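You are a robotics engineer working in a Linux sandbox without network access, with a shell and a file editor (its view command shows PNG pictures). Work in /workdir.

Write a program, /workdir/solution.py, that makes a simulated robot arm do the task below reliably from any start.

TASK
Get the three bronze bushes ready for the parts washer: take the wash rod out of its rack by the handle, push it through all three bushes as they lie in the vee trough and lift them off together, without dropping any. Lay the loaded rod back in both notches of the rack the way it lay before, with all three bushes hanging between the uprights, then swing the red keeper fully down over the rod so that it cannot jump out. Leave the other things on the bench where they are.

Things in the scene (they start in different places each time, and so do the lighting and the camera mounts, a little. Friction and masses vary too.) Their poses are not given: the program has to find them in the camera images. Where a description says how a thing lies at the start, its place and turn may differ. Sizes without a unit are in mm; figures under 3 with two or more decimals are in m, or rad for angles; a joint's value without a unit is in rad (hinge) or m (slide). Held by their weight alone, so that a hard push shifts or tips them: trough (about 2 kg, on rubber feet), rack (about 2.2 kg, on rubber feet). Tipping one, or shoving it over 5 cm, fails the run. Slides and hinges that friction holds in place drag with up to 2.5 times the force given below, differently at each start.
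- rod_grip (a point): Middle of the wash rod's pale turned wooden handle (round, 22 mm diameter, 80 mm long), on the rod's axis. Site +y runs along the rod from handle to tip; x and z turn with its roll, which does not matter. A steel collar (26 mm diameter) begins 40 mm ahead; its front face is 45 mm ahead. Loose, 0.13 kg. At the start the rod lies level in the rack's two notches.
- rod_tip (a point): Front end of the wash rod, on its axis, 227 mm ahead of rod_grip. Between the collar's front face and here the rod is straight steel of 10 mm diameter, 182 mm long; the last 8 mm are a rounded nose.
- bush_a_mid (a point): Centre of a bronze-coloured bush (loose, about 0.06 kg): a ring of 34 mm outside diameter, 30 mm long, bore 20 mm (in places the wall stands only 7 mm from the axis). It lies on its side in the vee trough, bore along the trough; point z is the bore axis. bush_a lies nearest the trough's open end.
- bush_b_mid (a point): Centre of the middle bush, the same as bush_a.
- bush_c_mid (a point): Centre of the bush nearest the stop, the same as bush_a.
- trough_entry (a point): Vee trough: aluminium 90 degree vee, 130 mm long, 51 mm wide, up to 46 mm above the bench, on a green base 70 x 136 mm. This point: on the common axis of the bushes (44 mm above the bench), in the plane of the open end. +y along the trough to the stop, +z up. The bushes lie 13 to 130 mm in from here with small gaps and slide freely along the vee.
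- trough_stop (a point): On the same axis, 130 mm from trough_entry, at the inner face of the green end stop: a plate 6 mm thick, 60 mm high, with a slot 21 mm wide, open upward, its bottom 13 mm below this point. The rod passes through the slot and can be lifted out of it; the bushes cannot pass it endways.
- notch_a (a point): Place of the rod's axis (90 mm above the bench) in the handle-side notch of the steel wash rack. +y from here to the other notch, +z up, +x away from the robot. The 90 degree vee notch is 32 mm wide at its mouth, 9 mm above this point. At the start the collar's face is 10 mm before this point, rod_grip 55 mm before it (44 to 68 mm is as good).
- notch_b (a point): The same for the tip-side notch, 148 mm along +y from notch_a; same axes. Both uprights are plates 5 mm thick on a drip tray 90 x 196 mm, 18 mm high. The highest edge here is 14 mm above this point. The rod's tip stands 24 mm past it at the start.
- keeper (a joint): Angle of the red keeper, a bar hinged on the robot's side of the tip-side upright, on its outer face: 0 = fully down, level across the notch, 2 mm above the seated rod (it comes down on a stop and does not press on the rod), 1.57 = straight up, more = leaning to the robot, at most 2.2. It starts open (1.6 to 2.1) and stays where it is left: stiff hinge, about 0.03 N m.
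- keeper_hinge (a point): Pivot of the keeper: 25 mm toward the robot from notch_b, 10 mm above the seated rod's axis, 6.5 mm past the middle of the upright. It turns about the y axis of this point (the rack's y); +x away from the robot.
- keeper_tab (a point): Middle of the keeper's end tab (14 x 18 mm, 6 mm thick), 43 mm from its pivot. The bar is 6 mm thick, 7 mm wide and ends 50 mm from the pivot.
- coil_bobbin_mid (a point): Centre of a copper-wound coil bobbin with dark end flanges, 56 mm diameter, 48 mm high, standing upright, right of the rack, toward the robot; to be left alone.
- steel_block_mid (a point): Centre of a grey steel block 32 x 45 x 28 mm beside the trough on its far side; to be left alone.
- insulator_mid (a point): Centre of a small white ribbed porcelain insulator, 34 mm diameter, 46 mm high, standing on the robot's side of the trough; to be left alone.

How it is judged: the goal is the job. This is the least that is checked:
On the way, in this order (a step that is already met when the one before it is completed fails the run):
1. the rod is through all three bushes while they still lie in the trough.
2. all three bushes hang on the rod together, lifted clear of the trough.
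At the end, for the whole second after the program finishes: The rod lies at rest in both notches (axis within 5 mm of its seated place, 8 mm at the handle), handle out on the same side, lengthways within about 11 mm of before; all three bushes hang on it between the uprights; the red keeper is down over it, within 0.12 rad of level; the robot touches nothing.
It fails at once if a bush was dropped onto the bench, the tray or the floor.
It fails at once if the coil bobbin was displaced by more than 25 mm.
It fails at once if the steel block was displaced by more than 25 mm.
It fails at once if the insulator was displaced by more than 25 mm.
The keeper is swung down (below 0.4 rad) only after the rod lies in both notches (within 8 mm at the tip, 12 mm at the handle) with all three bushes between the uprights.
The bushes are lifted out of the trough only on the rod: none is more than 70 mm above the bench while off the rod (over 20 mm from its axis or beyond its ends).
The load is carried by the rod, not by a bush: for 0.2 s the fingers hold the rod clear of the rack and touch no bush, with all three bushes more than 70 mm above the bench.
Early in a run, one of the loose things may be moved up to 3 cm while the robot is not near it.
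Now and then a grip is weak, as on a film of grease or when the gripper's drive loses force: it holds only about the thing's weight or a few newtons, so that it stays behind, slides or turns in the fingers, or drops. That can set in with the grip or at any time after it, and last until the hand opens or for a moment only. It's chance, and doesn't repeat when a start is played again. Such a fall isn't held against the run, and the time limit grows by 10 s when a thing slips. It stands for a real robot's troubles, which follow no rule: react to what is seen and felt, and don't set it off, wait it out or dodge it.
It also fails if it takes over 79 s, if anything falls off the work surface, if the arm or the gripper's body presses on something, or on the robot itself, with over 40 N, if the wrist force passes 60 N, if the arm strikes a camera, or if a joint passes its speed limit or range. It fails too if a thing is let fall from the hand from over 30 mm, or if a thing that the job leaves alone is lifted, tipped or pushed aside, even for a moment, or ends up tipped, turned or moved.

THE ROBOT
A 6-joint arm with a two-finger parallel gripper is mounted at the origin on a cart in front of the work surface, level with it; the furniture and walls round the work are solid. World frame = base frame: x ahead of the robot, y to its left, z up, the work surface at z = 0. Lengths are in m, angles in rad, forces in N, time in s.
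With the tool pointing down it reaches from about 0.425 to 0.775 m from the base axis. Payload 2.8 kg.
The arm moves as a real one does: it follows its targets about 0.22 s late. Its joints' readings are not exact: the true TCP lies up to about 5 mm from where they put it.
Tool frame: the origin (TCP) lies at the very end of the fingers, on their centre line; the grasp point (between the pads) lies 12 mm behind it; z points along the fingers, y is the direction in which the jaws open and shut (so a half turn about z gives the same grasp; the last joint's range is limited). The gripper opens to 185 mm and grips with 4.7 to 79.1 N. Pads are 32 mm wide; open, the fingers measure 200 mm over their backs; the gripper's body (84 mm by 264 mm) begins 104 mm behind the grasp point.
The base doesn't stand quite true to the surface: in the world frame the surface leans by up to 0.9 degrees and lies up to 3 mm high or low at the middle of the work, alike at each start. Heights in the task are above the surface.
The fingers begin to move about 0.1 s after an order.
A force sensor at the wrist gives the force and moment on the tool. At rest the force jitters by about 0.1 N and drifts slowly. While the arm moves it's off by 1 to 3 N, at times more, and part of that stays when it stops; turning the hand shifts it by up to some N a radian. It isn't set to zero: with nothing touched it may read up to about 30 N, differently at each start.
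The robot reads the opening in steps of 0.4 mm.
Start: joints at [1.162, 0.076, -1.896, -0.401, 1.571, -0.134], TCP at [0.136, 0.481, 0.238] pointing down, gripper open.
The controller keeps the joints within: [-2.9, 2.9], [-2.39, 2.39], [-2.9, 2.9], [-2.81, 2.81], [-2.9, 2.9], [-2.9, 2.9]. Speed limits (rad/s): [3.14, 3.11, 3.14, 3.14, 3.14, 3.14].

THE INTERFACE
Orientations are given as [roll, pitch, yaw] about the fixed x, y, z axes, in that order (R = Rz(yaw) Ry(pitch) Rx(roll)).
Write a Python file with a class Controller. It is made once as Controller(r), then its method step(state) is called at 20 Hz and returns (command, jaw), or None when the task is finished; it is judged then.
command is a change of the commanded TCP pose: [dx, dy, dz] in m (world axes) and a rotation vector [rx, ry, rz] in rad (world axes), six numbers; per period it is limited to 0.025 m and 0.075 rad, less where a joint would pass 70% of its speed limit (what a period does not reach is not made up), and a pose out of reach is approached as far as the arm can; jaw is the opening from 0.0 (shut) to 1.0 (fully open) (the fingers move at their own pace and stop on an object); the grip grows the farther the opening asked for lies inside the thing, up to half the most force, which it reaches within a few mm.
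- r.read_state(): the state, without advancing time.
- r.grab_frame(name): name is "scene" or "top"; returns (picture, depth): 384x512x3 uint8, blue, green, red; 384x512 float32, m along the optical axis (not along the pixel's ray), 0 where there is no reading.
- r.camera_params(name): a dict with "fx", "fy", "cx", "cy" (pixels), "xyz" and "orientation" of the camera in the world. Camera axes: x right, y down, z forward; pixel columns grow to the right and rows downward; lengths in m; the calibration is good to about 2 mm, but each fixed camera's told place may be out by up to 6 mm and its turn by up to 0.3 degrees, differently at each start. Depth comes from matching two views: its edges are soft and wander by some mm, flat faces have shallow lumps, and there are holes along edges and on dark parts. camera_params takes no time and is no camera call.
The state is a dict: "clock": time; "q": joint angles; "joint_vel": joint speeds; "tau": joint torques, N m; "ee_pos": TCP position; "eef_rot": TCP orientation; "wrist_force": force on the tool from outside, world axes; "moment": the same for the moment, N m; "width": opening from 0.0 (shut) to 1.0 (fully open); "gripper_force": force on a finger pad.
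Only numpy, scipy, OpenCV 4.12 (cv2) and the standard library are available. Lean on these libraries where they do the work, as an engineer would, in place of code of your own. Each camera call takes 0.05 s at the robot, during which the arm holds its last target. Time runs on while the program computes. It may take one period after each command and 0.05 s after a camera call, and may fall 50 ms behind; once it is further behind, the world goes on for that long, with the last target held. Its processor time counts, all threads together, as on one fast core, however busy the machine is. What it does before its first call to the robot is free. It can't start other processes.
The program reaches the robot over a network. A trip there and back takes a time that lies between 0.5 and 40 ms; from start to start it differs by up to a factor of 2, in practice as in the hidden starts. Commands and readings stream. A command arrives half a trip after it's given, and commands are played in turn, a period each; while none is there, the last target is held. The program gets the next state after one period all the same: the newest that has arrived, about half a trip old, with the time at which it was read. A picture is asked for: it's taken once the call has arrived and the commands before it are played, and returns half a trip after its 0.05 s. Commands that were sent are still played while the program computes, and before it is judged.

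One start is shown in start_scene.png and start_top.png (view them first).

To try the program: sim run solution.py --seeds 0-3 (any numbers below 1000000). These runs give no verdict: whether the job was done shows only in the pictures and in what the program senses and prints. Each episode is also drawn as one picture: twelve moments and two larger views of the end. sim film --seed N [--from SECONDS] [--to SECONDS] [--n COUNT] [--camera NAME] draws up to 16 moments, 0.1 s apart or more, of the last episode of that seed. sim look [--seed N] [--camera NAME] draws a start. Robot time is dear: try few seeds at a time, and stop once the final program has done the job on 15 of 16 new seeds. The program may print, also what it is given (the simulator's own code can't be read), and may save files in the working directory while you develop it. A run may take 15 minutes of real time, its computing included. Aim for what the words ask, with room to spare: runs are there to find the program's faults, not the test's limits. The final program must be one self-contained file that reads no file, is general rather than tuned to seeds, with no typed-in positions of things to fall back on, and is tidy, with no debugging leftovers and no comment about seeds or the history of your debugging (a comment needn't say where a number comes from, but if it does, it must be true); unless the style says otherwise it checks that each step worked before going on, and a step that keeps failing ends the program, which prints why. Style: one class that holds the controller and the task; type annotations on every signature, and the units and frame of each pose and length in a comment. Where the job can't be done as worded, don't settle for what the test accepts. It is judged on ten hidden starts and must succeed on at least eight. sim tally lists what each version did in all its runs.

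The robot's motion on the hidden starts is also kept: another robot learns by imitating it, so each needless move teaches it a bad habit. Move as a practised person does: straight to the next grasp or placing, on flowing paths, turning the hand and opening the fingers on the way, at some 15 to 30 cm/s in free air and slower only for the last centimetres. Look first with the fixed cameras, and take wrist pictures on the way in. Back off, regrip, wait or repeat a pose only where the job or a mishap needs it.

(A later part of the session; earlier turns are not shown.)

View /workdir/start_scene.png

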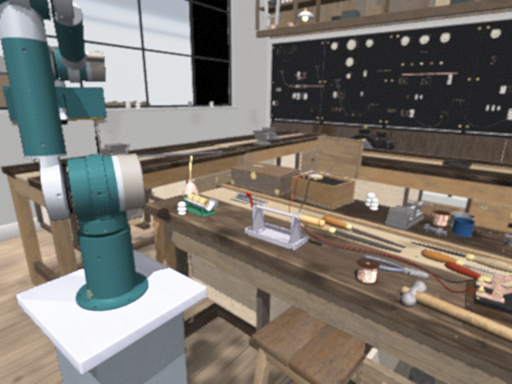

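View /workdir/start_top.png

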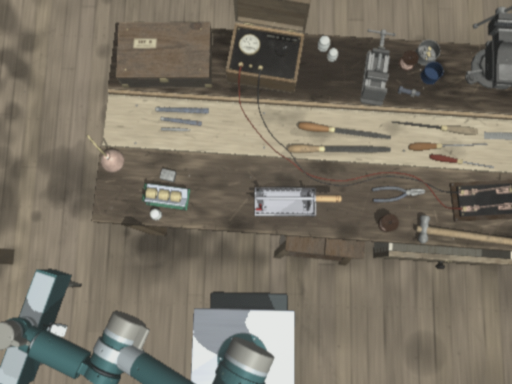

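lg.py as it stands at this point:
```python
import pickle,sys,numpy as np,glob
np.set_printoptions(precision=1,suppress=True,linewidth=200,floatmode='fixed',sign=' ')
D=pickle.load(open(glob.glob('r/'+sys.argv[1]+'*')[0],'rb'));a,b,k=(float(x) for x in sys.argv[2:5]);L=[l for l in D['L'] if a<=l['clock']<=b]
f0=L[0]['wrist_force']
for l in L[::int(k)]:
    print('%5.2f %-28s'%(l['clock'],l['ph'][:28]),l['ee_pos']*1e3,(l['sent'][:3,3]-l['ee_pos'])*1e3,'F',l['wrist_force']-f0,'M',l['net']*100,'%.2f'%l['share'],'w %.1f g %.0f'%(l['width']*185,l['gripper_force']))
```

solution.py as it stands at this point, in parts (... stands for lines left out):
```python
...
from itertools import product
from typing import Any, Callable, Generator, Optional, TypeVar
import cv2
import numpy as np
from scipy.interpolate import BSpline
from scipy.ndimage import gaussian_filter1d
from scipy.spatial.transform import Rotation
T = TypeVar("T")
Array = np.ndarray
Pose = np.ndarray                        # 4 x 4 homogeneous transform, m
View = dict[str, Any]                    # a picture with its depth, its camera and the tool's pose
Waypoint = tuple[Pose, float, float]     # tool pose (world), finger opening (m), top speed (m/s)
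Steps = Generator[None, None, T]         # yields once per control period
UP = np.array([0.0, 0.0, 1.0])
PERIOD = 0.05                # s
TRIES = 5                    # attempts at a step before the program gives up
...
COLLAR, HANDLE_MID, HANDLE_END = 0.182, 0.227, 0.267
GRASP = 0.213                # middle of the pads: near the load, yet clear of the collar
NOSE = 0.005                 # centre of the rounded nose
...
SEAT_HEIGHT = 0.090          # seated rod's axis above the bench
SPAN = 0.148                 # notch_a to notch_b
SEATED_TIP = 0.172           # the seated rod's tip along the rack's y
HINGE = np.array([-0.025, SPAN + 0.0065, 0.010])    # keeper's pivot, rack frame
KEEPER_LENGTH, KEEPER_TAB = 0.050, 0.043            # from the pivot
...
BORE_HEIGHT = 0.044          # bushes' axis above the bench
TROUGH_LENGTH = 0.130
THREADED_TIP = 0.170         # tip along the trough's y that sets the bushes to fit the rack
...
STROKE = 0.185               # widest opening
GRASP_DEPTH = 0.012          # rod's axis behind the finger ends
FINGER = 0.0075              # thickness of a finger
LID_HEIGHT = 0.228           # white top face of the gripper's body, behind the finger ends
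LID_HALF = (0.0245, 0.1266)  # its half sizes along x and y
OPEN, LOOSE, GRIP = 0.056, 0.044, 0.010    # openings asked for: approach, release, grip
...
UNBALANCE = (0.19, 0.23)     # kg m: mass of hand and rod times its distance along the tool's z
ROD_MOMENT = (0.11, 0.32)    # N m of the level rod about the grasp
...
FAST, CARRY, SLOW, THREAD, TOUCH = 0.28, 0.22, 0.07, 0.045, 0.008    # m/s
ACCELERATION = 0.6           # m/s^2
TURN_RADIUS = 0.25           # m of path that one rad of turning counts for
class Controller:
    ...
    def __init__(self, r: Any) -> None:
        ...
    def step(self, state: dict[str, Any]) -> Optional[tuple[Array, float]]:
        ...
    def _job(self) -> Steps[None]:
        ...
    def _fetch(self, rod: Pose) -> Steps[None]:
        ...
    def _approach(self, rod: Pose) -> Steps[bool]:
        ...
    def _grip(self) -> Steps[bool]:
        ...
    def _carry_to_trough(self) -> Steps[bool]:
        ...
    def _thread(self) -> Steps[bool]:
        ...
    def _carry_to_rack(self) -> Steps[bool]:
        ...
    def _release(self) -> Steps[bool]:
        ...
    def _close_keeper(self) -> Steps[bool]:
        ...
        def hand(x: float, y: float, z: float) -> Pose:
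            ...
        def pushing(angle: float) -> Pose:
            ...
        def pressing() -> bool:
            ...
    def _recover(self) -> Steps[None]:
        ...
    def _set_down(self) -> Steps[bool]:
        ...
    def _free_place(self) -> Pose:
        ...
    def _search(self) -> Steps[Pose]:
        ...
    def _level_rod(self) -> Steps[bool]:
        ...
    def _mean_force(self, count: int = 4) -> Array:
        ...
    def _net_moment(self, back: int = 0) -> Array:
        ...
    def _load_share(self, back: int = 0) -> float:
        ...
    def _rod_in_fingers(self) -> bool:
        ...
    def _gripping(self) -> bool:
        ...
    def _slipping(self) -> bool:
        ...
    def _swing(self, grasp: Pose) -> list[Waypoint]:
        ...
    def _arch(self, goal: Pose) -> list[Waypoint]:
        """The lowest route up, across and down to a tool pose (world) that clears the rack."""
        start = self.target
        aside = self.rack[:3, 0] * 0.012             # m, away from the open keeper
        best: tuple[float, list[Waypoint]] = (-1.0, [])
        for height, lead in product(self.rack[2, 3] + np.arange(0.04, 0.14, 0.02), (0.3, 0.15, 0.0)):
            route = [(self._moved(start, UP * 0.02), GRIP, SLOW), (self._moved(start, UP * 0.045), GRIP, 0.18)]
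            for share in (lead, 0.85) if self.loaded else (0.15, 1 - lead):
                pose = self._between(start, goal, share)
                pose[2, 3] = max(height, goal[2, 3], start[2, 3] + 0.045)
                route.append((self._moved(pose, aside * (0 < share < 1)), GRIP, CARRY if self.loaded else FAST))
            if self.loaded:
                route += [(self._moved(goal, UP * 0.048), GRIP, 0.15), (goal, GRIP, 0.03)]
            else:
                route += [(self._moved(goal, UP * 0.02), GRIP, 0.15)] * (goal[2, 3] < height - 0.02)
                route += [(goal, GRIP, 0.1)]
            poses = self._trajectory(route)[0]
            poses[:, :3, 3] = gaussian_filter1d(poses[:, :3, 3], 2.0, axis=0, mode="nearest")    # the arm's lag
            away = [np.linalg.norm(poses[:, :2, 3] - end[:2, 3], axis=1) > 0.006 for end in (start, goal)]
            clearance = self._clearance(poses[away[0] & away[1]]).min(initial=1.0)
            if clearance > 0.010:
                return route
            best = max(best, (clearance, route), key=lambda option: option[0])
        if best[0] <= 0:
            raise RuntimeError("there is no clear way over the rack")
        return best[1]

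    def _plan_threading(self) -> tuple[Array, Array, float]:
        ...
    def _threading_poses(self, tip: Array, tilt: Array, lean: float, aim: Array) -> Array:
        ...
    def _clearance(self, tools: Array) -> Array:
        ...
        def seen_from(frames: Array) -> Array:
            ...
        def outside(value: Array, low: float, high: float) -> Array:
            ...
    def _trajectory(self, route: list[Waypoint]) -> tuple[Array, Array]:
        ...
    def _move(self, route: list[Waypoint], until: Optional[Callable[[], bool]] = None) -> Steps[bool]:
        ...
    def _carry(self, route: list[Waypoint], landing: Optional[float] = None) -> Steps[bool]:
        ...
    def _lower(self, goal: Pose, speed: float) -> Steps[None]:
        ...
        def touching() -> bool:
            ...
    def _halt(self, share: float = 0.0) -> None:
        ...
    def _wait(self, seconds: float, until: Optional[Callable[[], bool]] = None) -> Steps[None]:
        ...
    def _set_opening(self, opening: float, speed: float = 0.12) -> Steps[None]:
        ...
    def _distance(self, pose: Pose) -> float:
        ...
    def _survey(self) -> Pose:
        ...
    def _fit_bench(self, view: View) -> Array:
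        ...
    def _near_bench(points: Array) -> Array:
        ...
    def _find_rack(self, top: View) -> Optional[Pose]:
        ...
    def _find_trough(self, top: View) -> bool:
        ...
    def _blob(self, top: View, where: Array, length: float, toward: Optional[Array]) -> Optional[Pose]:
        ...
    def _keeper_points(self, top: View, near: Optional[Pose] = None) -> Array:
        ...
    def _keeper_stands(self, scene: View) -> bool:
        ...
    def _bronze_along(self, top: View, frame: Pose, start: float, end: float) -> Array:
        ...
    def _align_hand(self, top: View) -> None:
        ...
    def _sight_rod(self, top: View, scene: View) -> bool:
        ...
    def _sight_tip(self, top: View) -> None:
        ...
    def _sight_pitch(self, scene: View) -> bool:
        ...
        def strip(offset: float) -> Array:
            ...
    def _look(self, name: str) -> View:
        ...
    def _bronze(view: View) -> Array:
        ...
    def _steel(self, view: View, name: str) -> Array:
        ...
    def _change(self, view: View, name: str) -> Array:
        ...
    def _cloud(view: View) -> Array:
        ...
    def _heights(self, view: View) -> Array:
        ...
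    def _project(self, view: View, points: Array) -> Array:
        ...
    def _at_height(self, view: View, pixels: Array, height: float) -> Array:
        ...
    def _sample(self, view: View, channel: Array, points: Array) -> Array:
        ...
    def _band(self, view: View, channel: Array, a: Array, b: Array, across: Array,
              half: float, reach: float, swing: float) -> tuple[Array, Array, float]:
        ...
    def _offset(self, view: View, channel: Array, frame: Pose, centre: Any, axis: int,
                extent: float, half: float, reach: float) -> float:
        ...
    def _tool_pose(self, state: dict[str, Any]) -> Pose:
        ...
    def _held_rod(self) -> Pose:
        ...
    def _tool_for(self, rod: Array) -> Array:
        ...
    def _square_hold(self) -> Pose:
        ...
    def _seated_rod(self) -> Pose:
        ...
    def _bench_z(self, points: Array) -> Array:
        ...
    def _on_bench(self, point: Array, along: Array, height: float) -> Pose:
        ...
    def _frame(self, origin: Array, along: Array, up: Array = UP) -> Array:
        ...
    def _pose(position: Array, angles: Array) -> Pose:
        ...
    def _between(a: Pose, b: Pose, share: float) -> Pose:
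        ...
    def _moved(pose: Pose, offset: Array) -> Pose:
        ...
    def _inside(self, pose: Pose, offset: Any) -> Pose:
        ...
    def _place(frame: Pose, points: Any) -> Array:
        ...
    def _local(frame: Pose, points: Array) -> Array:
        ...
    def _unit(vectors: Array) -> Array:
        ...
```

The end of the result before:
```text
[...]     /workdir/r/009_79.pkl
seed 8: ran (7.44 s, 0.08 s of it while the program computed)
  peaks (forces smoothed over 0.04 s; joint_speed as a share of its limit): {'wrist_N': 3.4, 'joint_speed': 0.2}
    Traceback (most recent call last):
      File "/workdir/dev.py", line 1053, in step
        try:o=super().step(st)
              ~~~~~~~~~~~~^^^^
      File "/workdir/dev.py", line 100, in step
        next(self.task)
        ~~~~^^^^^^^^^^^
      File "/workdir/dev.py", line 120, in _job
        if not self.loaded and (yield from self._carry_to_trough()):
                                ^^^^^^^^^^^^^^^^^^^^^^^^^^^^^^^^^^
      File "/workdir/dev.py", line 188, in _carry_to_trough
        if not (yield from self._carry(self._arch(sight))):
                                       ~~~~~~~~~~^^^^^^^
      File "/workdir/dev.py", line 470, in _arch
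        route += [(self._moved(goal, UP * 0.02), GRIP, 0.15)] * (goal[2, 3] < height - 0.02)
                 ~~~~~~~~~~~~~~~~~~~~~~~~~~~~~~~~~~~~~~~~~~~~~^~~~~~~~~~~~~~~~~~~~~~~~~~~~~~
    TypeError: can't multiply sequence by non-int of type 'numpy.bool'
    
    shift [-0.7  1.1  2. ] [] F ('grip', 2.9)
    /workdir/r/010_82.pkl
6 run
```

```bash
cd /workdir; python3 - <<'E'
s=open('solution.py').read()
a='''            else:
                route += [(self._moved(goal, UP * 0.02), GRIP, 0.15)] * (goal[2, 3] < height - 0.02)
                route += [(goal, GRIP, 0.1)]
'''
b='''            elif goal[2, 3] < height - 0.02:
                route += [(self._moved(goal, UP * 0.02), GRIP, 0.15), (goal, GRIP, 0.1)]
            else:
                route.append((goal, GRIP, 0.1))
'''
assert a in s;open('solution.py','w').write(s.replace(a,b))
E
cat solution.py tail.py > dev.py; sim run dev.py --seeds 6 | grep -v -e printed; wc -l solution.py
```

```text
seed 6: ran (26.47 s, 0.05 s of it while the program computed)
  peaks (forces smoothed over 0.04 s; joint_speed as a share of its limit): {'wrist_N': 19.56, 'joint_speed': 0.21}
    The rod caught 18 mm into the trough; easing off.
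    The rod caught 24 mm into the trough; easing off.
    The rod caught 29 mm into the trough; easing off.
    The rod caught 69 mm into the trough; easing off.
    Done: the loaded rod is racked and the keeper is down.
    shift [-1.1  0.1 -5.3] rod [ 2.2 -0.  -0.2] gap 175 tilt 12/40 [('fetch/approach/move', 0.1), ('carry_to_trough/wait', 0.1)] F ('grip', 1.7) ('thread', 10.1) ('carry_', 4.5) ('keeper', 19.6)
    /workdir/r/011_58.pkl
seed 6 drawn, picture: /workdir/pics/film_20_6.png
1 run
1022 solution.py
```

```bash
cd /workdir; python3 lg.py 011 7 16 2;python3 lg.py 011 23 25 1
```

```text
 7.04 carry_to_trough/wait         [ 492.6 -121.0  116.8] [-0.4  2.6 -4.0] F [ 0.0  0.0  0.0] M [  0.5 -11.6   0.4] 1.08 w 21.5 g 39
 7.30 thread                       [ 491.9 -119.2  114.7] [ 2.5  2.8 -3.4] F [ 0.3 -0.4  0.2] M [ -2.2 -12.3   0.2] 1.17 w 21.5 g 39
 7.40 thread                       [ 492.2 -118.8  114.3] [ 7.4  7.0 -6.6] F [ 0.4 -0.6  0.2] M [ -1.3 -12.3   0.5] 1.23 w 21.5 g 39
 7.50 thread                       [ 493.6 -117.8  113.5] [ 12.3  11.5 -10.6] F [-0.0 -1.2 -0.3] M [ -0.6 -12.7  -0.2] 1.34 w 21.5 g 39
 7.60 thread                       [ 497.0 -115.0  111.3] [ 15.1  14.1 -13.5] F [-0.2 -1.2 -0.1] M [ -1.9 -13.2   0.6] 1.46 w 21.5 g 39
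 7.70 thread                       [ 501.8 -110.3  107.3] [ 15.9  14.4 -15.2] F [ 0.4 -0.2  0.4] M [ -1.4 -13.0  -0.6] 1.50 w 21.5 g 39
 7.80 thread                       [ 507.2 -104.8  102.3] [ 15.2  13.1 -17.1] F [-0.1 -0.5 -0.3] M [ -1.7 -13.3   0.1] 1.58 w 21.5 g 39
 7.90 thread                       [512.6 -99.5  96.7] [ 11.1   9.0 -20.5] F [-0.1 -0.8 -0.2] M [ -2.7 -13.1  -1.7] 1.58 w 21.5 g 39
 8.00 thread                       [517.9 -94.6  90.6] [  5.9   5.6 -20.8] F [ 0.3 -0.4 -1.0] M [ -3.1 -11.7  -2.5] 1.45 w 21.5 g 39
 8.10 thread                       [521.8 -91.2  83.4] [  2.2   6.1 -15.6] F [-0.3 -0.7 -0.8] M [ -3.7 -11.8  -1.7] 1.46 w 21.5 g 39
 8.20 thread                       [522.9 -88.9  75.8] [ 1.2  8.4 -8.0] F [-0.3 -0.7 -1.2] M [ -2.7 -12.9  -1.4] 1.56 w 21.5 g 39
 8.30 thread                       [523.1 -86.5  70.9] [ 1.2 10.4 -3.1] F [-0.6 -0.8 -2.1] M [ -4.5 -13.4  -2.8] 1.60 w 21.5 g 39
 8.40 thread                       [523.8 -83.2  69.4] [ 0.7 11.7 -1.7] F [-0.3 -0.6 -1.2] M [ -4.9 -13.4  -3.1] 1.60 w 21.5 g 39
 8.50 thread                       [524.5 -79.3  69.4] [ 0.2 12.2 -1.6] F [-0.4 -0.5 -1.0] M [ -4.4 -13.7  -2.2] 1.64 w 21.5 g 39
 8.60 thread                       [524.9 -75.0  69.3] [-0.0 12.4 -1.6] F [-0.6 -0.5 -0.9] M [ -5.0 -13.8  -3.0] 1.64 w 21.5 g 39
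 8.70 thread                       [525.0 -72.7  69.4] [-0.1 -0.7  0.1] F [-1.7 -9.9 -2.7] M [  24.3 -158.8  -17.0] 14.83 w 21.5 g 42
 8.80 thread/move                  [525.5 -68.8  69.4] [ -1.1 -10.1   1.0] F [-2.0 -7.2 -2.5] M [  44.9 -172.7  -19.8] 16.09 w 21.5 g 41
 8.90 thread/move                  [525.6 -68.0  69.4] [ -1.5 -13.6   1.5] F [-1.0 -3.0 -1.6] M [  28.1 -112.6  -13.2] 10.62 w 21.5 g 40
 9.00 thread/wait                  [524.7 -70.8  68.8] [ -0.5 -10.8   2.1] F [-0.1  0.1 -0.8] M [ -3.7 -11.8  -3.1] 1.46 w 21.5 g 39
 9.10 thread/wait                  [523.6 -75.6  68.9] [ 0.5 -6.1  1.9] F [-0.3 -1.1 -1.2] M [ -4.9 -13.1  -3.4] 1.57 w 21.5 g 39
 9.20 thread/wait                  [523.3 -78.5  69.7] [ 0.8 -3.1  1.1] F [-0.4 -1.2 -0.9] M [ -5.0 -13.9  -1.7] 1.65 w 21.5 g 39
 9.30 thread                       [523.2 -79.8  70.3] [ 1.0  1.0  0.5] F [ 0.5 -0.9 -0.9] M [-14.0 -13.0  -0.6] 1.57 w 21.5 g 39
 9.40 thread                       [523.1 -80.3  70.5] [ 1.3  6.0  0.3] F [ 0.8 -1.3 -1.2] M [-22.3 -14.0   0.9] 1.65 w 21.5 g 39
 9.50 thread                       [523.1 -80.3  70.7] [  1.5  10.5   0.1] F [ 0.6 -1.3 -1.2] M [-33.8 -21.0   1.8] 2.29 w 21.5 g 39
 9.60 thread                       [523.5 -78.8  71.0] [ 1.3 13.4 -0.3] F [-0.1 -1.1 -0.9] M [ -6.9 -15.0  -1.6] 1.75 w 21.5 g 39
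 9.70 thread                       [524.0 -74.6  71.2] [ 1.0 13.7 -0.5] F [-0.2 -0.8 -1.2] M [ -4.8 -13.3  -2.2] 1.60 w 21.5 g 39
 9.80 thread                       [524.5 -69.5  71.3] [ 0.7 13.2 -0.6] F [-0.1 -0.7 -0.7] M [ -5.6 -14.7  -2.0] 1.72 w 21.5 g 39
 9.90 thread                       [524.5 -66.0  71.4] [-0.0 -0.7 -0.3] F [-1.6 -9.0 -2.2] M [  29.4 -208.4  -21.0] 19.33 w 21.5 g 42
10.00 thread/move                  [524.6 -61.8  71.3] [ -0.3 -10.2  -2.4] F [-1.6 -7.0 -1.9] M [  40.9 -183.5  -20.3] 17.07 w 21.5 g 42
10.10 thread/move                  [524.7 -61.0  71.3] [ -0.5 -17.4  -5.1] F [-1.0 -2.2 -1.6] M [  23.4 -112.4  -14.1] 10.61 w 21.5 g 40
10.20 thread/move                  [524.7 -63.9  71.5] [ -0.6 -17.7  -6.6] F [-0.6 -0.3 -1.3] M [ -6.8 -15.3  -2.4] 1.77 w 21.5 g 39
10.30 thread/move                  [526.2 -70.7  71.6] [ -2.1 -11.0  -6.8] F [-0.1 -1.0 -0.5] M [ -3.7 -13.8  -2.2] 1.64 w 21.5 g 39
10.40 thread/wait                  [526.5 -76.4  69.5] [-2.4 -5.2 -4.7] F [-0.8 -1.1 -1.2] M [ -4.0 -13.4  -2.5] 1.60 w 21.5 g 39
10.50 thread/wait                  [526.5 -79.6  68.0] [-2.4 -2.1 -3.2] F [ 0.0 -0.6 -0.7] M [ -4.5 -12.7  -2.2] 1.54 w 21.5 g 39
10.60 thread/wait                  [525.7 -80.7  67.0] [-1.5 -0.3 -2.1] F [-0.4 -0.8 -0.9] M [ -5.1 -14.1  -2.8] 1.67 w 21.5 g 39
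10.70 thread                       [525.1 -81.0  66.4] [-0.7  4.4 -1.6] F [-0.5 -0.7 -0.7] M [ -5.1 -14.1  -2.0] 1.67 w 21.5 g 39
10.80 thread                       [524.7 -80.9  66.1] [-0.2  8.8 -1.3] F [-0.7 -0.5 -0.9] M [ -4.3 -13.5  -1.9] 1.61 w 21.5 g 39
10.90 thread                       [524.6 -80.4  65.9] [ 0.1 12.7 -1.2] F [-0.6 -1.6 -0.7] M [ -5.3 -13.9  -2.2] 1.65 w 21.5 g 39
11.00 thread                       [524.9 -77.0  65.8] [-0.1 13.9 -1.1] F [-0.2 -0.9 -0.5] M [ -3.8 -13.8  -1.0] 1.64 w 21.5 g 39
11.10 thread                       [525.5 -72.2  65.8] [-0.5 13.5 -1.1] F [-0.5 -0.7 -0.8] M [ -4.3 -14.7  -1.0] 1.72 w 21.5 g 39
11.20 thread                       [525.3 -66.9  65.0] [-0.1 12.8 -0.3] F [ 0.4 -0.8 -1.0] M [ -3.6 -12.7  -2.5] 1.54 w 21.5 g 39
11.30 thread                       [524.9 -62.0  64.2] [  0.5  12.3   0.4] F [-0.4 -5.2 -0.9] M [ -4.7 -16.1  -2.5] 1.85 w 21.5 g 42
11.40 thread/move                  [524.6 -59.5  64.2] [ 0.8 -4.6  0.9] F [-1.5 -9.4  0.1] M [  12.3 -210.0  -20.1] 19.48 w 21.5 g 43
11.50 thread/move                  [524.5 -56.5  64.1] [  2.4 -13.9   2.9] F [-0.8 -5.3  0.2] M [  37.4 -188.1  -19.9] 17.49 w 21.5 g 42
11.60 thread/move                  [524.2 -57.3  63.8] [  3.3 -15.5   3.9] F [-0.1 -0.1 -0.7] M [  8.7 -92.9  -9.1] 8.84 w 21.5 g 39
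11.70 thread/wait                  [523.3 -61.6  63.6] [  4.2 -11.2   4.2] F [-0.2 -0.3 -0.9] M [-11.2  -8.2   2.2] 1.13 w 21.5 g 39
11.80 thread/wait                  [525.0 -67.0  65.7] [ 2.5 -5.9  2.1] F [-0.1 -1.2 -0.6] M [ -4.6 -15.2  -2.7] 1.77 w 21.5 g 39
11.90 thread/wait                  [526.5 -70.0  67.3] [ 1.0 -2.8  0.5] F [-0.6 -0.9 -0.6] M [ -3.4 -12.9  -2.0] 1.56 w 21.5 g 39
12.00 thread                       [527.0 -71.3  67.9] [ 0.6  1.3 -0.2] F [-0.6 -0.7 -0.9] M [ -3.4 -13.8  -2.6] 1.64 w 21.5 g 39
12.10 thread                       [527.2 -71.8  68.1] [ 0.6  6.3 -0.4] F [-0.6 -0.7 -1.0] M [ -4.9 -13.2  -3.0] 1.58 w 21.5 g 39
12.20 thread                       [527.3 -71.8  68.3] [ 0.7 10.8 -0.6] F [-0.5 -0.7 -1.1] M [ -3.9 -15.2  -1.7] 1.77 w 21.5 g 39
12.30 thread                       [527.4 -70.1  68.3] [ 0.8 13.5 -0.7] F [-0.5 -1.3 -0.7] M [ -4.4 -14.0  -2.7] 1.66 w 21.5 g 39
12.40 thread                       [527.6 -65.8  68.3] [ 0.7 13.8 -0.7] F [-0.9 -0.7 -0.5] M [  1.9 -17.3  -6.9] 1.95 w 21.5 g 39
12.50 thread                       [528.0 -60.7  68.3] [ 0.5 13.2 -0.8] F [-0.3 -0.7 -0.9] M [  2.4 -15.6  -8.5] 1.81 w 21.5 g 39
12.60 thread                       [528.3 -55.6  68.3] [ 0.4 12.5 -0.8] F [-0.3 -1.3 -1.0] M [  2.0 -15.3  -8.7] 1.78 w 21.5 g 39
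12.70 thread                       [528.6 -50.7  68.3] [ 0.1 12.1 -1.0] F [-1.0 -0.8 -0.9] M [  3.2 -13.4  -7.1] 1.60 w 21.5 g 39
12.80 thread                       [528.8 -45.9  68.3] [-0.7 11.4 -1.9] F [-1.1 -0.7 -0.9] M [  3.0 -14.4  -6.1] 1.68 w 21.5 g 39
12.90 thread                       [528.9 -41.5  68.2] [-1.9 10.3 -3.3] F [-0.9 -0.3 -0.9] M [  3.9 -12.5  -8.6] 1.49 w 21.5 g 39
13.00 thread                       [528.7 -37.7  67.8] [-3.0  9.5 -4.6] F [-1.3 -0.7 -0.9] M [ 11.6 -14.4 -15.0] 1.65 w 21.5 g 39
13.10 thread                       [528.8 -34.5  67.6] [-4.6  8.8 -6.3] F [-1.4 -1.1 -0.5] M [ 17.5 -11.7 -19.9] 1.38 w 21.5 g 39
13.20 thread                       [529.2 -31.1  67.3] [-6.4  7.7 -7.9] F [-1.1 -0.3 -0.7] M [ 21.2  -8.2 -25.2] 1.05 w 21.5 g 39
13.30 thread                       [527.6 -28.2  65.7] [-6.1  7.8 -7.9] F [-1.2 -1.2 -0.8] M [ 22.7 -13.5 -23.5] 1.51 w 21.5 g 39
13.40 thread                       [524.9 -25.4  63.4] [-3.9  9.2 -6.4] F [-0.9 -0.8 -1.3] M [ 11.0 -15.7 -14.4] 1.71 w 21.5 g 39
13.50 thread                       [524.5 -23.6  62.7] [ 0.2 -0.5  0.2] F [ 3.3 -4.5  1.5] M [-65.1 -97.8 -32.6] 9.20 w 21.5 g 44
13.60 thread/move                  [524.1 -20.7  61.6] [ 2.5 -7.1  2.9] F [ 4.4 -4.4  1.8] M [-110.1 -144.8  -40.3] 13.50 w 21.5 g 45
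13.70 thread/move                  [524.0 -19.9  61.4] [  5.0 -12.5   5.0] F [ 3.1 -3.9 -0.1] M [ -74.1 -103.7  -34.3] 9.79 w 21.5 g 43
13.80 thread/move                  [523.8 -20.2  61.3] [  7.1 -16.3   6.7] F [ 3.4  4.7  0.6] M [-96.5 -14.3 -22.0] 1.68 w 21.5 g 44
13.90 thread/move                  [524.6 -25.0  62.4] [  6.7 -12.2   6.0] F [-1.1 -0.8 -0.9] M [-38.4  17.8  -4.7] -1.23 w 21.5 g 39
14.00 thread/wait                  [527.4 -29.8  64.8] [ 3.9 -7.4  3.5] F [-1.4 -0.4 -1.1] M [  8.7  -7.6 -13.1] 1.07 w 21.5 g 39
14.10 thread/wait                  [529.5 -33.2  66.7] [ 1.8 -3.9  1.7] F [-1.6 -0.5 -0.3] M [ 18.7  -0.6 -19.7] 0.44 w 21.5 g 39
14.20 thread/wait                  [530.3 -35.1  67.7] [ 0.9 -2.1  0.7] F [-1.3 -0.4 -0.4] M [ 23.0   1.0 -24.9] 0.29 w 21.5 g 39
14.30 thread                       [530.8 -35.9  68.3] [-0.2  0.9 -0.9] F [-1.5 -0.4 -0.5] M [ 25.1  -1.2 -27.6] 0.49 w 21.5 g 39
14.40 thread                       [531.1 -36.3  68.7] [-1.6  4.7 -2.7] F [-1.4 -0.4 -0.7] M [ 22.7  -1.5 -25.9] 0.50 w 21.5 g 39
14.50 thread                       [531.1 -36.3  68.7] [-2.9  7.6 -4.5] F [-1.5 -0.4 -0.7] M [ 23.9  -1.1 -28.0] 0.44 w 21.5 g 39
14.60 thread                       [531.2 -35.5  68.6] [-4.4  9.3 -6.2] F [-2.0 -0.8 -0.1] M [ 31.6  -1.7 -34.7] 0.48 w 21.5 g 39
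14.70 thread                       [531.4 -33.4  68.3] [-6.1  9.5 -7.8] F [-1.3 -1.4  0.6] M [ 30.9  -3.9 -32.2] 0.66 w 21.5 g 39
14.80 thread                       [529.8 -30.3  66.6] [-5.9  9.3 -7.8] F [-1.6 -0.8  0.4] M [ 34.8   2.1 -33.5] 0.09 w 21.5 g 39
14.90 thread                       [527.6 -27.0  64.7] [-4.2 10.0 -6.8] F [-1.6 -0.5 -0.0] M [ 23.0  -2.8 -25.6] 0.53 w 21.5 g 39
15.00 thread                       [526.2 -23.7  63.0] [-2.6 11.3 -5.2] F [-1.4 -1.2  0.1] M [ 21.1  -5.1 -22.4] 0.74 w 21.5 g 39
15.10 thread                       [524.7 -20.1  60.9] [-1.0 12.1 -3.1] F [-1.3 -0.9 -0.1] M [ 24.8  -7.8 -22.8] 0.99 w 21.5 g 39
15.20 thread                       [524.0 -15.9  59.6] [-0.2 12.4 -1.8] F [-1.4 -0.9 -0.1] M [ 27.7  -7.6 -26.7] 0.96 w 21.5 g 39
15.30 thread                       [524.0 -11.3  59.1] [ 0.1 12.4 -1.4] F [-2.0 -1.2 -0.3] M [ 35.7 -11.8 -34.1] 1.35 w 21.5 g 39
15.40 thread                       [524.0  -6.7  58.9] [-0.3 12.0 -1.8] F [-1.9 -0.6 -0.6] M [ 44.3 -13.4 -41.8] 1.48 w 21.5 g 39
15.50 thread                       [523.7  -2.2  58.4] [-1.2 10.6 -3.0] F [-2.1 -1.2 -0.2] M [ 51.5 -13.4 -44.9] 1.47 w 21.5 g 39
15.60 thread                       [ 522.9    2.3   57.5] [-1.9  8.5 -4.0] F [-1.8 -0.6 -1.0] M [ 39.0 -13.5 -35.5] 1.45 w 21.5 g 39
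15.70 thread                       [ 522.6    6.0   56.7] [-3.1  7.1 -5.1] F [-2.1 -0.2 -0.2] M [ 45.5 -15.2 -40.3] 1.59 w 21.5 g 39
15.80 thread                       [ 522.4    9.0   55.7] [-4.5  6.7 -6.1] F [-1.9 -1.1  0.1] M [ 46.0  -9.7 -40.9] 1.07 w 21.5 g 39
15.90 thread                       [ 521.9   11.3   54.5] [-5.9  7.1 -7.2] F [-1.9 -1.6 -0.2] M [ 47.6  -7.1 -40.6] 0.81 w 21.5 g 39
16.00 thread                       [ 519.9   14.0   52.2] [-5.7  8.2 -7.4] F [-2.3 -1.4  0.1] M [ 59.0 -23.0 -48.3] 2.23 w 21.5 g 39
23.02 close_keeper/move            [464.7 -32.9 134.9] [ 15.7  -0.7 -16.0] F [ 0.0  0.0  0.0] M [10.0 -3.9 -1.5] 0.13 w 0.4 g 1
23.07 close_keeper/move            [468.4 -33.0 132.4] [ 13.1  -0.7 -15.8] F [ 0.4 -0.1  0.2] M [ 8.0 -4.1  0.2] 0.13 w 0.4 g 1
23.12 close_keeper/move            [471.6 -33.1 129.7] [ 10.6  -0.7 -15.1] F [ 0.5  0.4 -0.4] M [ 4.1 -3.5 -0.4] 0.11 w 0.4 g 1
23.18 close_keeper/move            [474.3 -33.1 126.8] [  8.5  -0.6 -13.9] F [ 0.6 -0.3 -0.3] M [ 1.7 -1.7 -0.4] 0.06 w 0.4 g 1
23.23 close_keeper/move            [476.5 -33.2 124.0] [  6.8  -0.6 -12.5] F [ 1.1 -0.1  0.1] M [-4.5 -1.5 -0.7] 0.05 w 0.4 g 1
23.27 close_keeper/move            [478.2 -33.2 121.3] [  5.4  -0.6 -11.1] F [ 1.1  0.4 -0.9] M [-7.8 -2.7  0.1] 0.09 w 0.4 g 1
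23.32 close_keeper/move            [479.6 -33.3 119.0] [ 4.3 -0.6 -9.9] F [ 1.3  0.4 -0.5] M [-11.0  -3.2   0.0] 0.11 w 0.4 g 1
23.38 close_keeper/move            [480.7 -33.3 116.9] [ 3.4 -0.5 -8.8] F [ 0.7  0.4 -0.6] M [-13.4  -3.1   0.6] 0.10 w 0.4 g 1
23.43 close_keeper/move            [481.7 -33.3 115.2] [ 2.6 -0.5 -7.9] F [-0.3  0.5 -1.4] M [-9.1 -3.4 -0.3] 0.11 w 0.4 g 0
23.48 close_keeper/move            [482.5 -33.4 113.7] [ 1.9 -0.4 -7.1] F [-0.5  0.6 -1.2] M [12.2 -1.4 -1.6] 0.05 w 0.4 g 0
23.52 close_keeper/move            [483.4 -33.5 112.6] [ 1.1 -0.4 -6.6] F [-0.7  0.6 -1.4] M [25.4  2.3 -1.6] -0.07 w 0.4 g 0
23.57 close_keeper/move            [484.2 -33.6 111.7] [ 0.3 -0.3 -6.2] F [-0.4  0.7 -0.9] M [23.9  3.8 -1.0] -0.11 w 0.4 g 0
23.62 close_keeper/move            [484.9 -33.7 110.9] [-0.4 -0.2 -6.0] F [-0.4  0.2 -1.0] M [22.2  3.4 -1.3] -0.10 w 0.4 g 0
23.68 close_keeper/move            [485.6 -33.8 110.3] [-1.0 -0.1 -5.9] F [-0.6  0.2 -0.9] M [21.5  2.6 -1.9] -0.07 w 0.4 g 0
23.73 close_keeper/move            [486.2 -33.9 109.7] [-1.6  0.0 -5.9] F [-0.6  0.4 -1.2] M [19.6  3.1 -1.1] -0.09 w 0.4 g 0
23.77 close_keeper/move            [486.5 -33.9 109.2] [-2.0  0.1 -5.8] F [-0.4  0.6 -0.9] M [22.2  4.3 -0.7] -0.13 w 0.4 g 0
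23.82 close_keeper/move            [486.5 -33.9 108.5] [-1.9  0.1 -5.6] F [ 1.0  0.7 -0.9] M [21.5  5.3 -2.2] -0.16 w 0.4 g 0
23.88 close_keeper/move            [486.4 -33.9 107.7] [-1.8  0.0 -5.3] F [ 1.2  0.5 -1.0] M [-15.7   3.6  -0.0] -0.11 w 0.4 g 0
23.93 close_keeper/move            [486.1 -33.8 106.9] [-1.5 -0.0 -4.9] F [ 1.3  0.3 -1.0] M [-18.9   0.3   0.5] -0.00 w 0.4 g 0
23.98 close_keeper/move            [485.8 -33.8 106.1] [-1.2 -0.1 -4.5] F [ 1.4  0.3 -1.1] M [-20.3  -2.0   0.2] 0.07 w 0.4 g 0
24.02 close_keeper/move            [485.6 -33.7 105.3] [-0.9 -0.1 -4.2] F [ 1.7  0.4 -0.9] M [-22.2  -1.9   1.0] 0.06 w 0.4 g 0
24.07 close_keeper/move            [485.4 -33.7 104.7] [-0.7 -0.2 -4.0] F [ 1.5  0.3 -0.8] M [-23.8  -2.3  -0.6] 0.08 w 0.4 g 0
24.12 close_keeper/move            [485.3 -33.6 104.1] [-0.6 -0.2 -3.8] F [ 1.5  0.0 -0.7] M [-23.2  -2.1   0.1] 0.07 w 0.4 g 0
24.18 close_keeper/move            [485.2 -33.6 103.5] [-0.5 -0.2 -3.6] F [ 1.1  0.4  1.1] M [-22.8  -2.1   1.6] 0.07 w 0.4 g 2
24.23 close_keeper/move            [485.4 -33.7 103.3] [-0.0  0.0  0.8] F [-3.2  1.1  7.2] M [-24.6   1.2   0.5] -0.03 w 0.4 g 4
24.27 close_keeper/move            [485.5 -33.7 103.1] [-0.1  0.0  3.2] F [-6.3  1.9 11.6] M [87.5 25.4 -2.8] -0.79 w 0.4 g 7
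24.32 close_keeper/move            [485.6 -33.7 102.9] [-0.2  0.0  7.1] F [-8.3  2.5 15.5] M [168.5  43.7  -4.6] -1.36 w 0.4 g 9
24.38 close_keeper/move            [485.7 -33.7 102.9] [-0.3  0.0 12.4] F [-8.4  2.6 15.7] M [229.8  60.3  -6.5] -1.88 w 0.4 g 9
24.43 close_keeper/move            [485.6 -33.7 102.9] [-0.2  0.0 19.1] F [-7.8  1.6 13.9] M [231.2  61.1  -6.3] -1.91 w 0.4 g 8
24.48 close_keeper/move            [485.1 -33.5 103.3] [ 0.3 -0.1 27.0] F [ 4.4 -1.2  5.8] M [218.3  39.3  -5.4] -1.22 w 0.4 g 4
24.52 close_keeper/move            [483.5 -33.1 103.7] [ 1.9 -0.5 36.2] F [ 0.5  0.3 -2.4] M [-98.9 -25.4   2.3] 0.80 w 0.4 g 0
24.57 close_keeper/move            [481.7 -32.7 105.2] [ 3.7 -1.0 44.0] F [ 0.1  0.5 -3.3] M [ 1.6  0.4 -0.9] -0.01 w 0.4 g 0
24.62 close_keeper/move            [481.3 -32.5 109.0] [ 4.2 -1.1 47.9] F [ 0.2  1.2 -2.6] M [-5.8  0.3  0.4] -0.00 w 0.4 g 0
24.68 close_keeper/move            [481.4 -32.5 114.8] [ 4.0 -1.1 48.4] F [ 0.3  0.9 -3.1] M [-3.5  0.1 -1.1] 0.00 w 0.4 g 0
24.73 close_keeper/move            [481.9 -32.6 122.0] [ 3.5 -1.0 46.0] F [-0.2  0.5 -2.3] M [-1.4  1.1 -0.8] -0.03 w 0.4 g 0
24.77 close_keeper/move            [482.5 -32.7 130.0] [ 2.9 -0.9 41.2] F [-0.1  0.5 -1.7] M [ 0.3  1.2 -1.0] -0.03 w 0.4 g 0
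24.82 close_keeper/move            [483.1 -32.9 138.2] [ 2.3 -0.8 34.5] F [ 0.1  0.4 -1.3] M [-1.3  0.6 -0.7] -0.01 w 0.4 g 0
24.88 close_keeper/move            [483.7 -33.0 146.0] [ 1.7 -0.7 27.3] F [ 0.7  0.3 -1.6] M [-0.1 -0.3  0.2] 0.01 w 0.4 g 0
24.93 close_keeper/move            [484.1 -33.1 152.8] [ 1.3 -0.6 20.4] F [ 1.1  0.2 -0.9] M [ 0.6  0.8 -1.5] -0.02 w 0.4 g 0
24.98 close_keeper/wait            [484.3 -33.1 158.4] [ 1.1 -0.5 14.8] F [ 1.0  0.3 -1.2] M [-0.2  0.2 -0.5] -0.00 w 0.4 g 0
```

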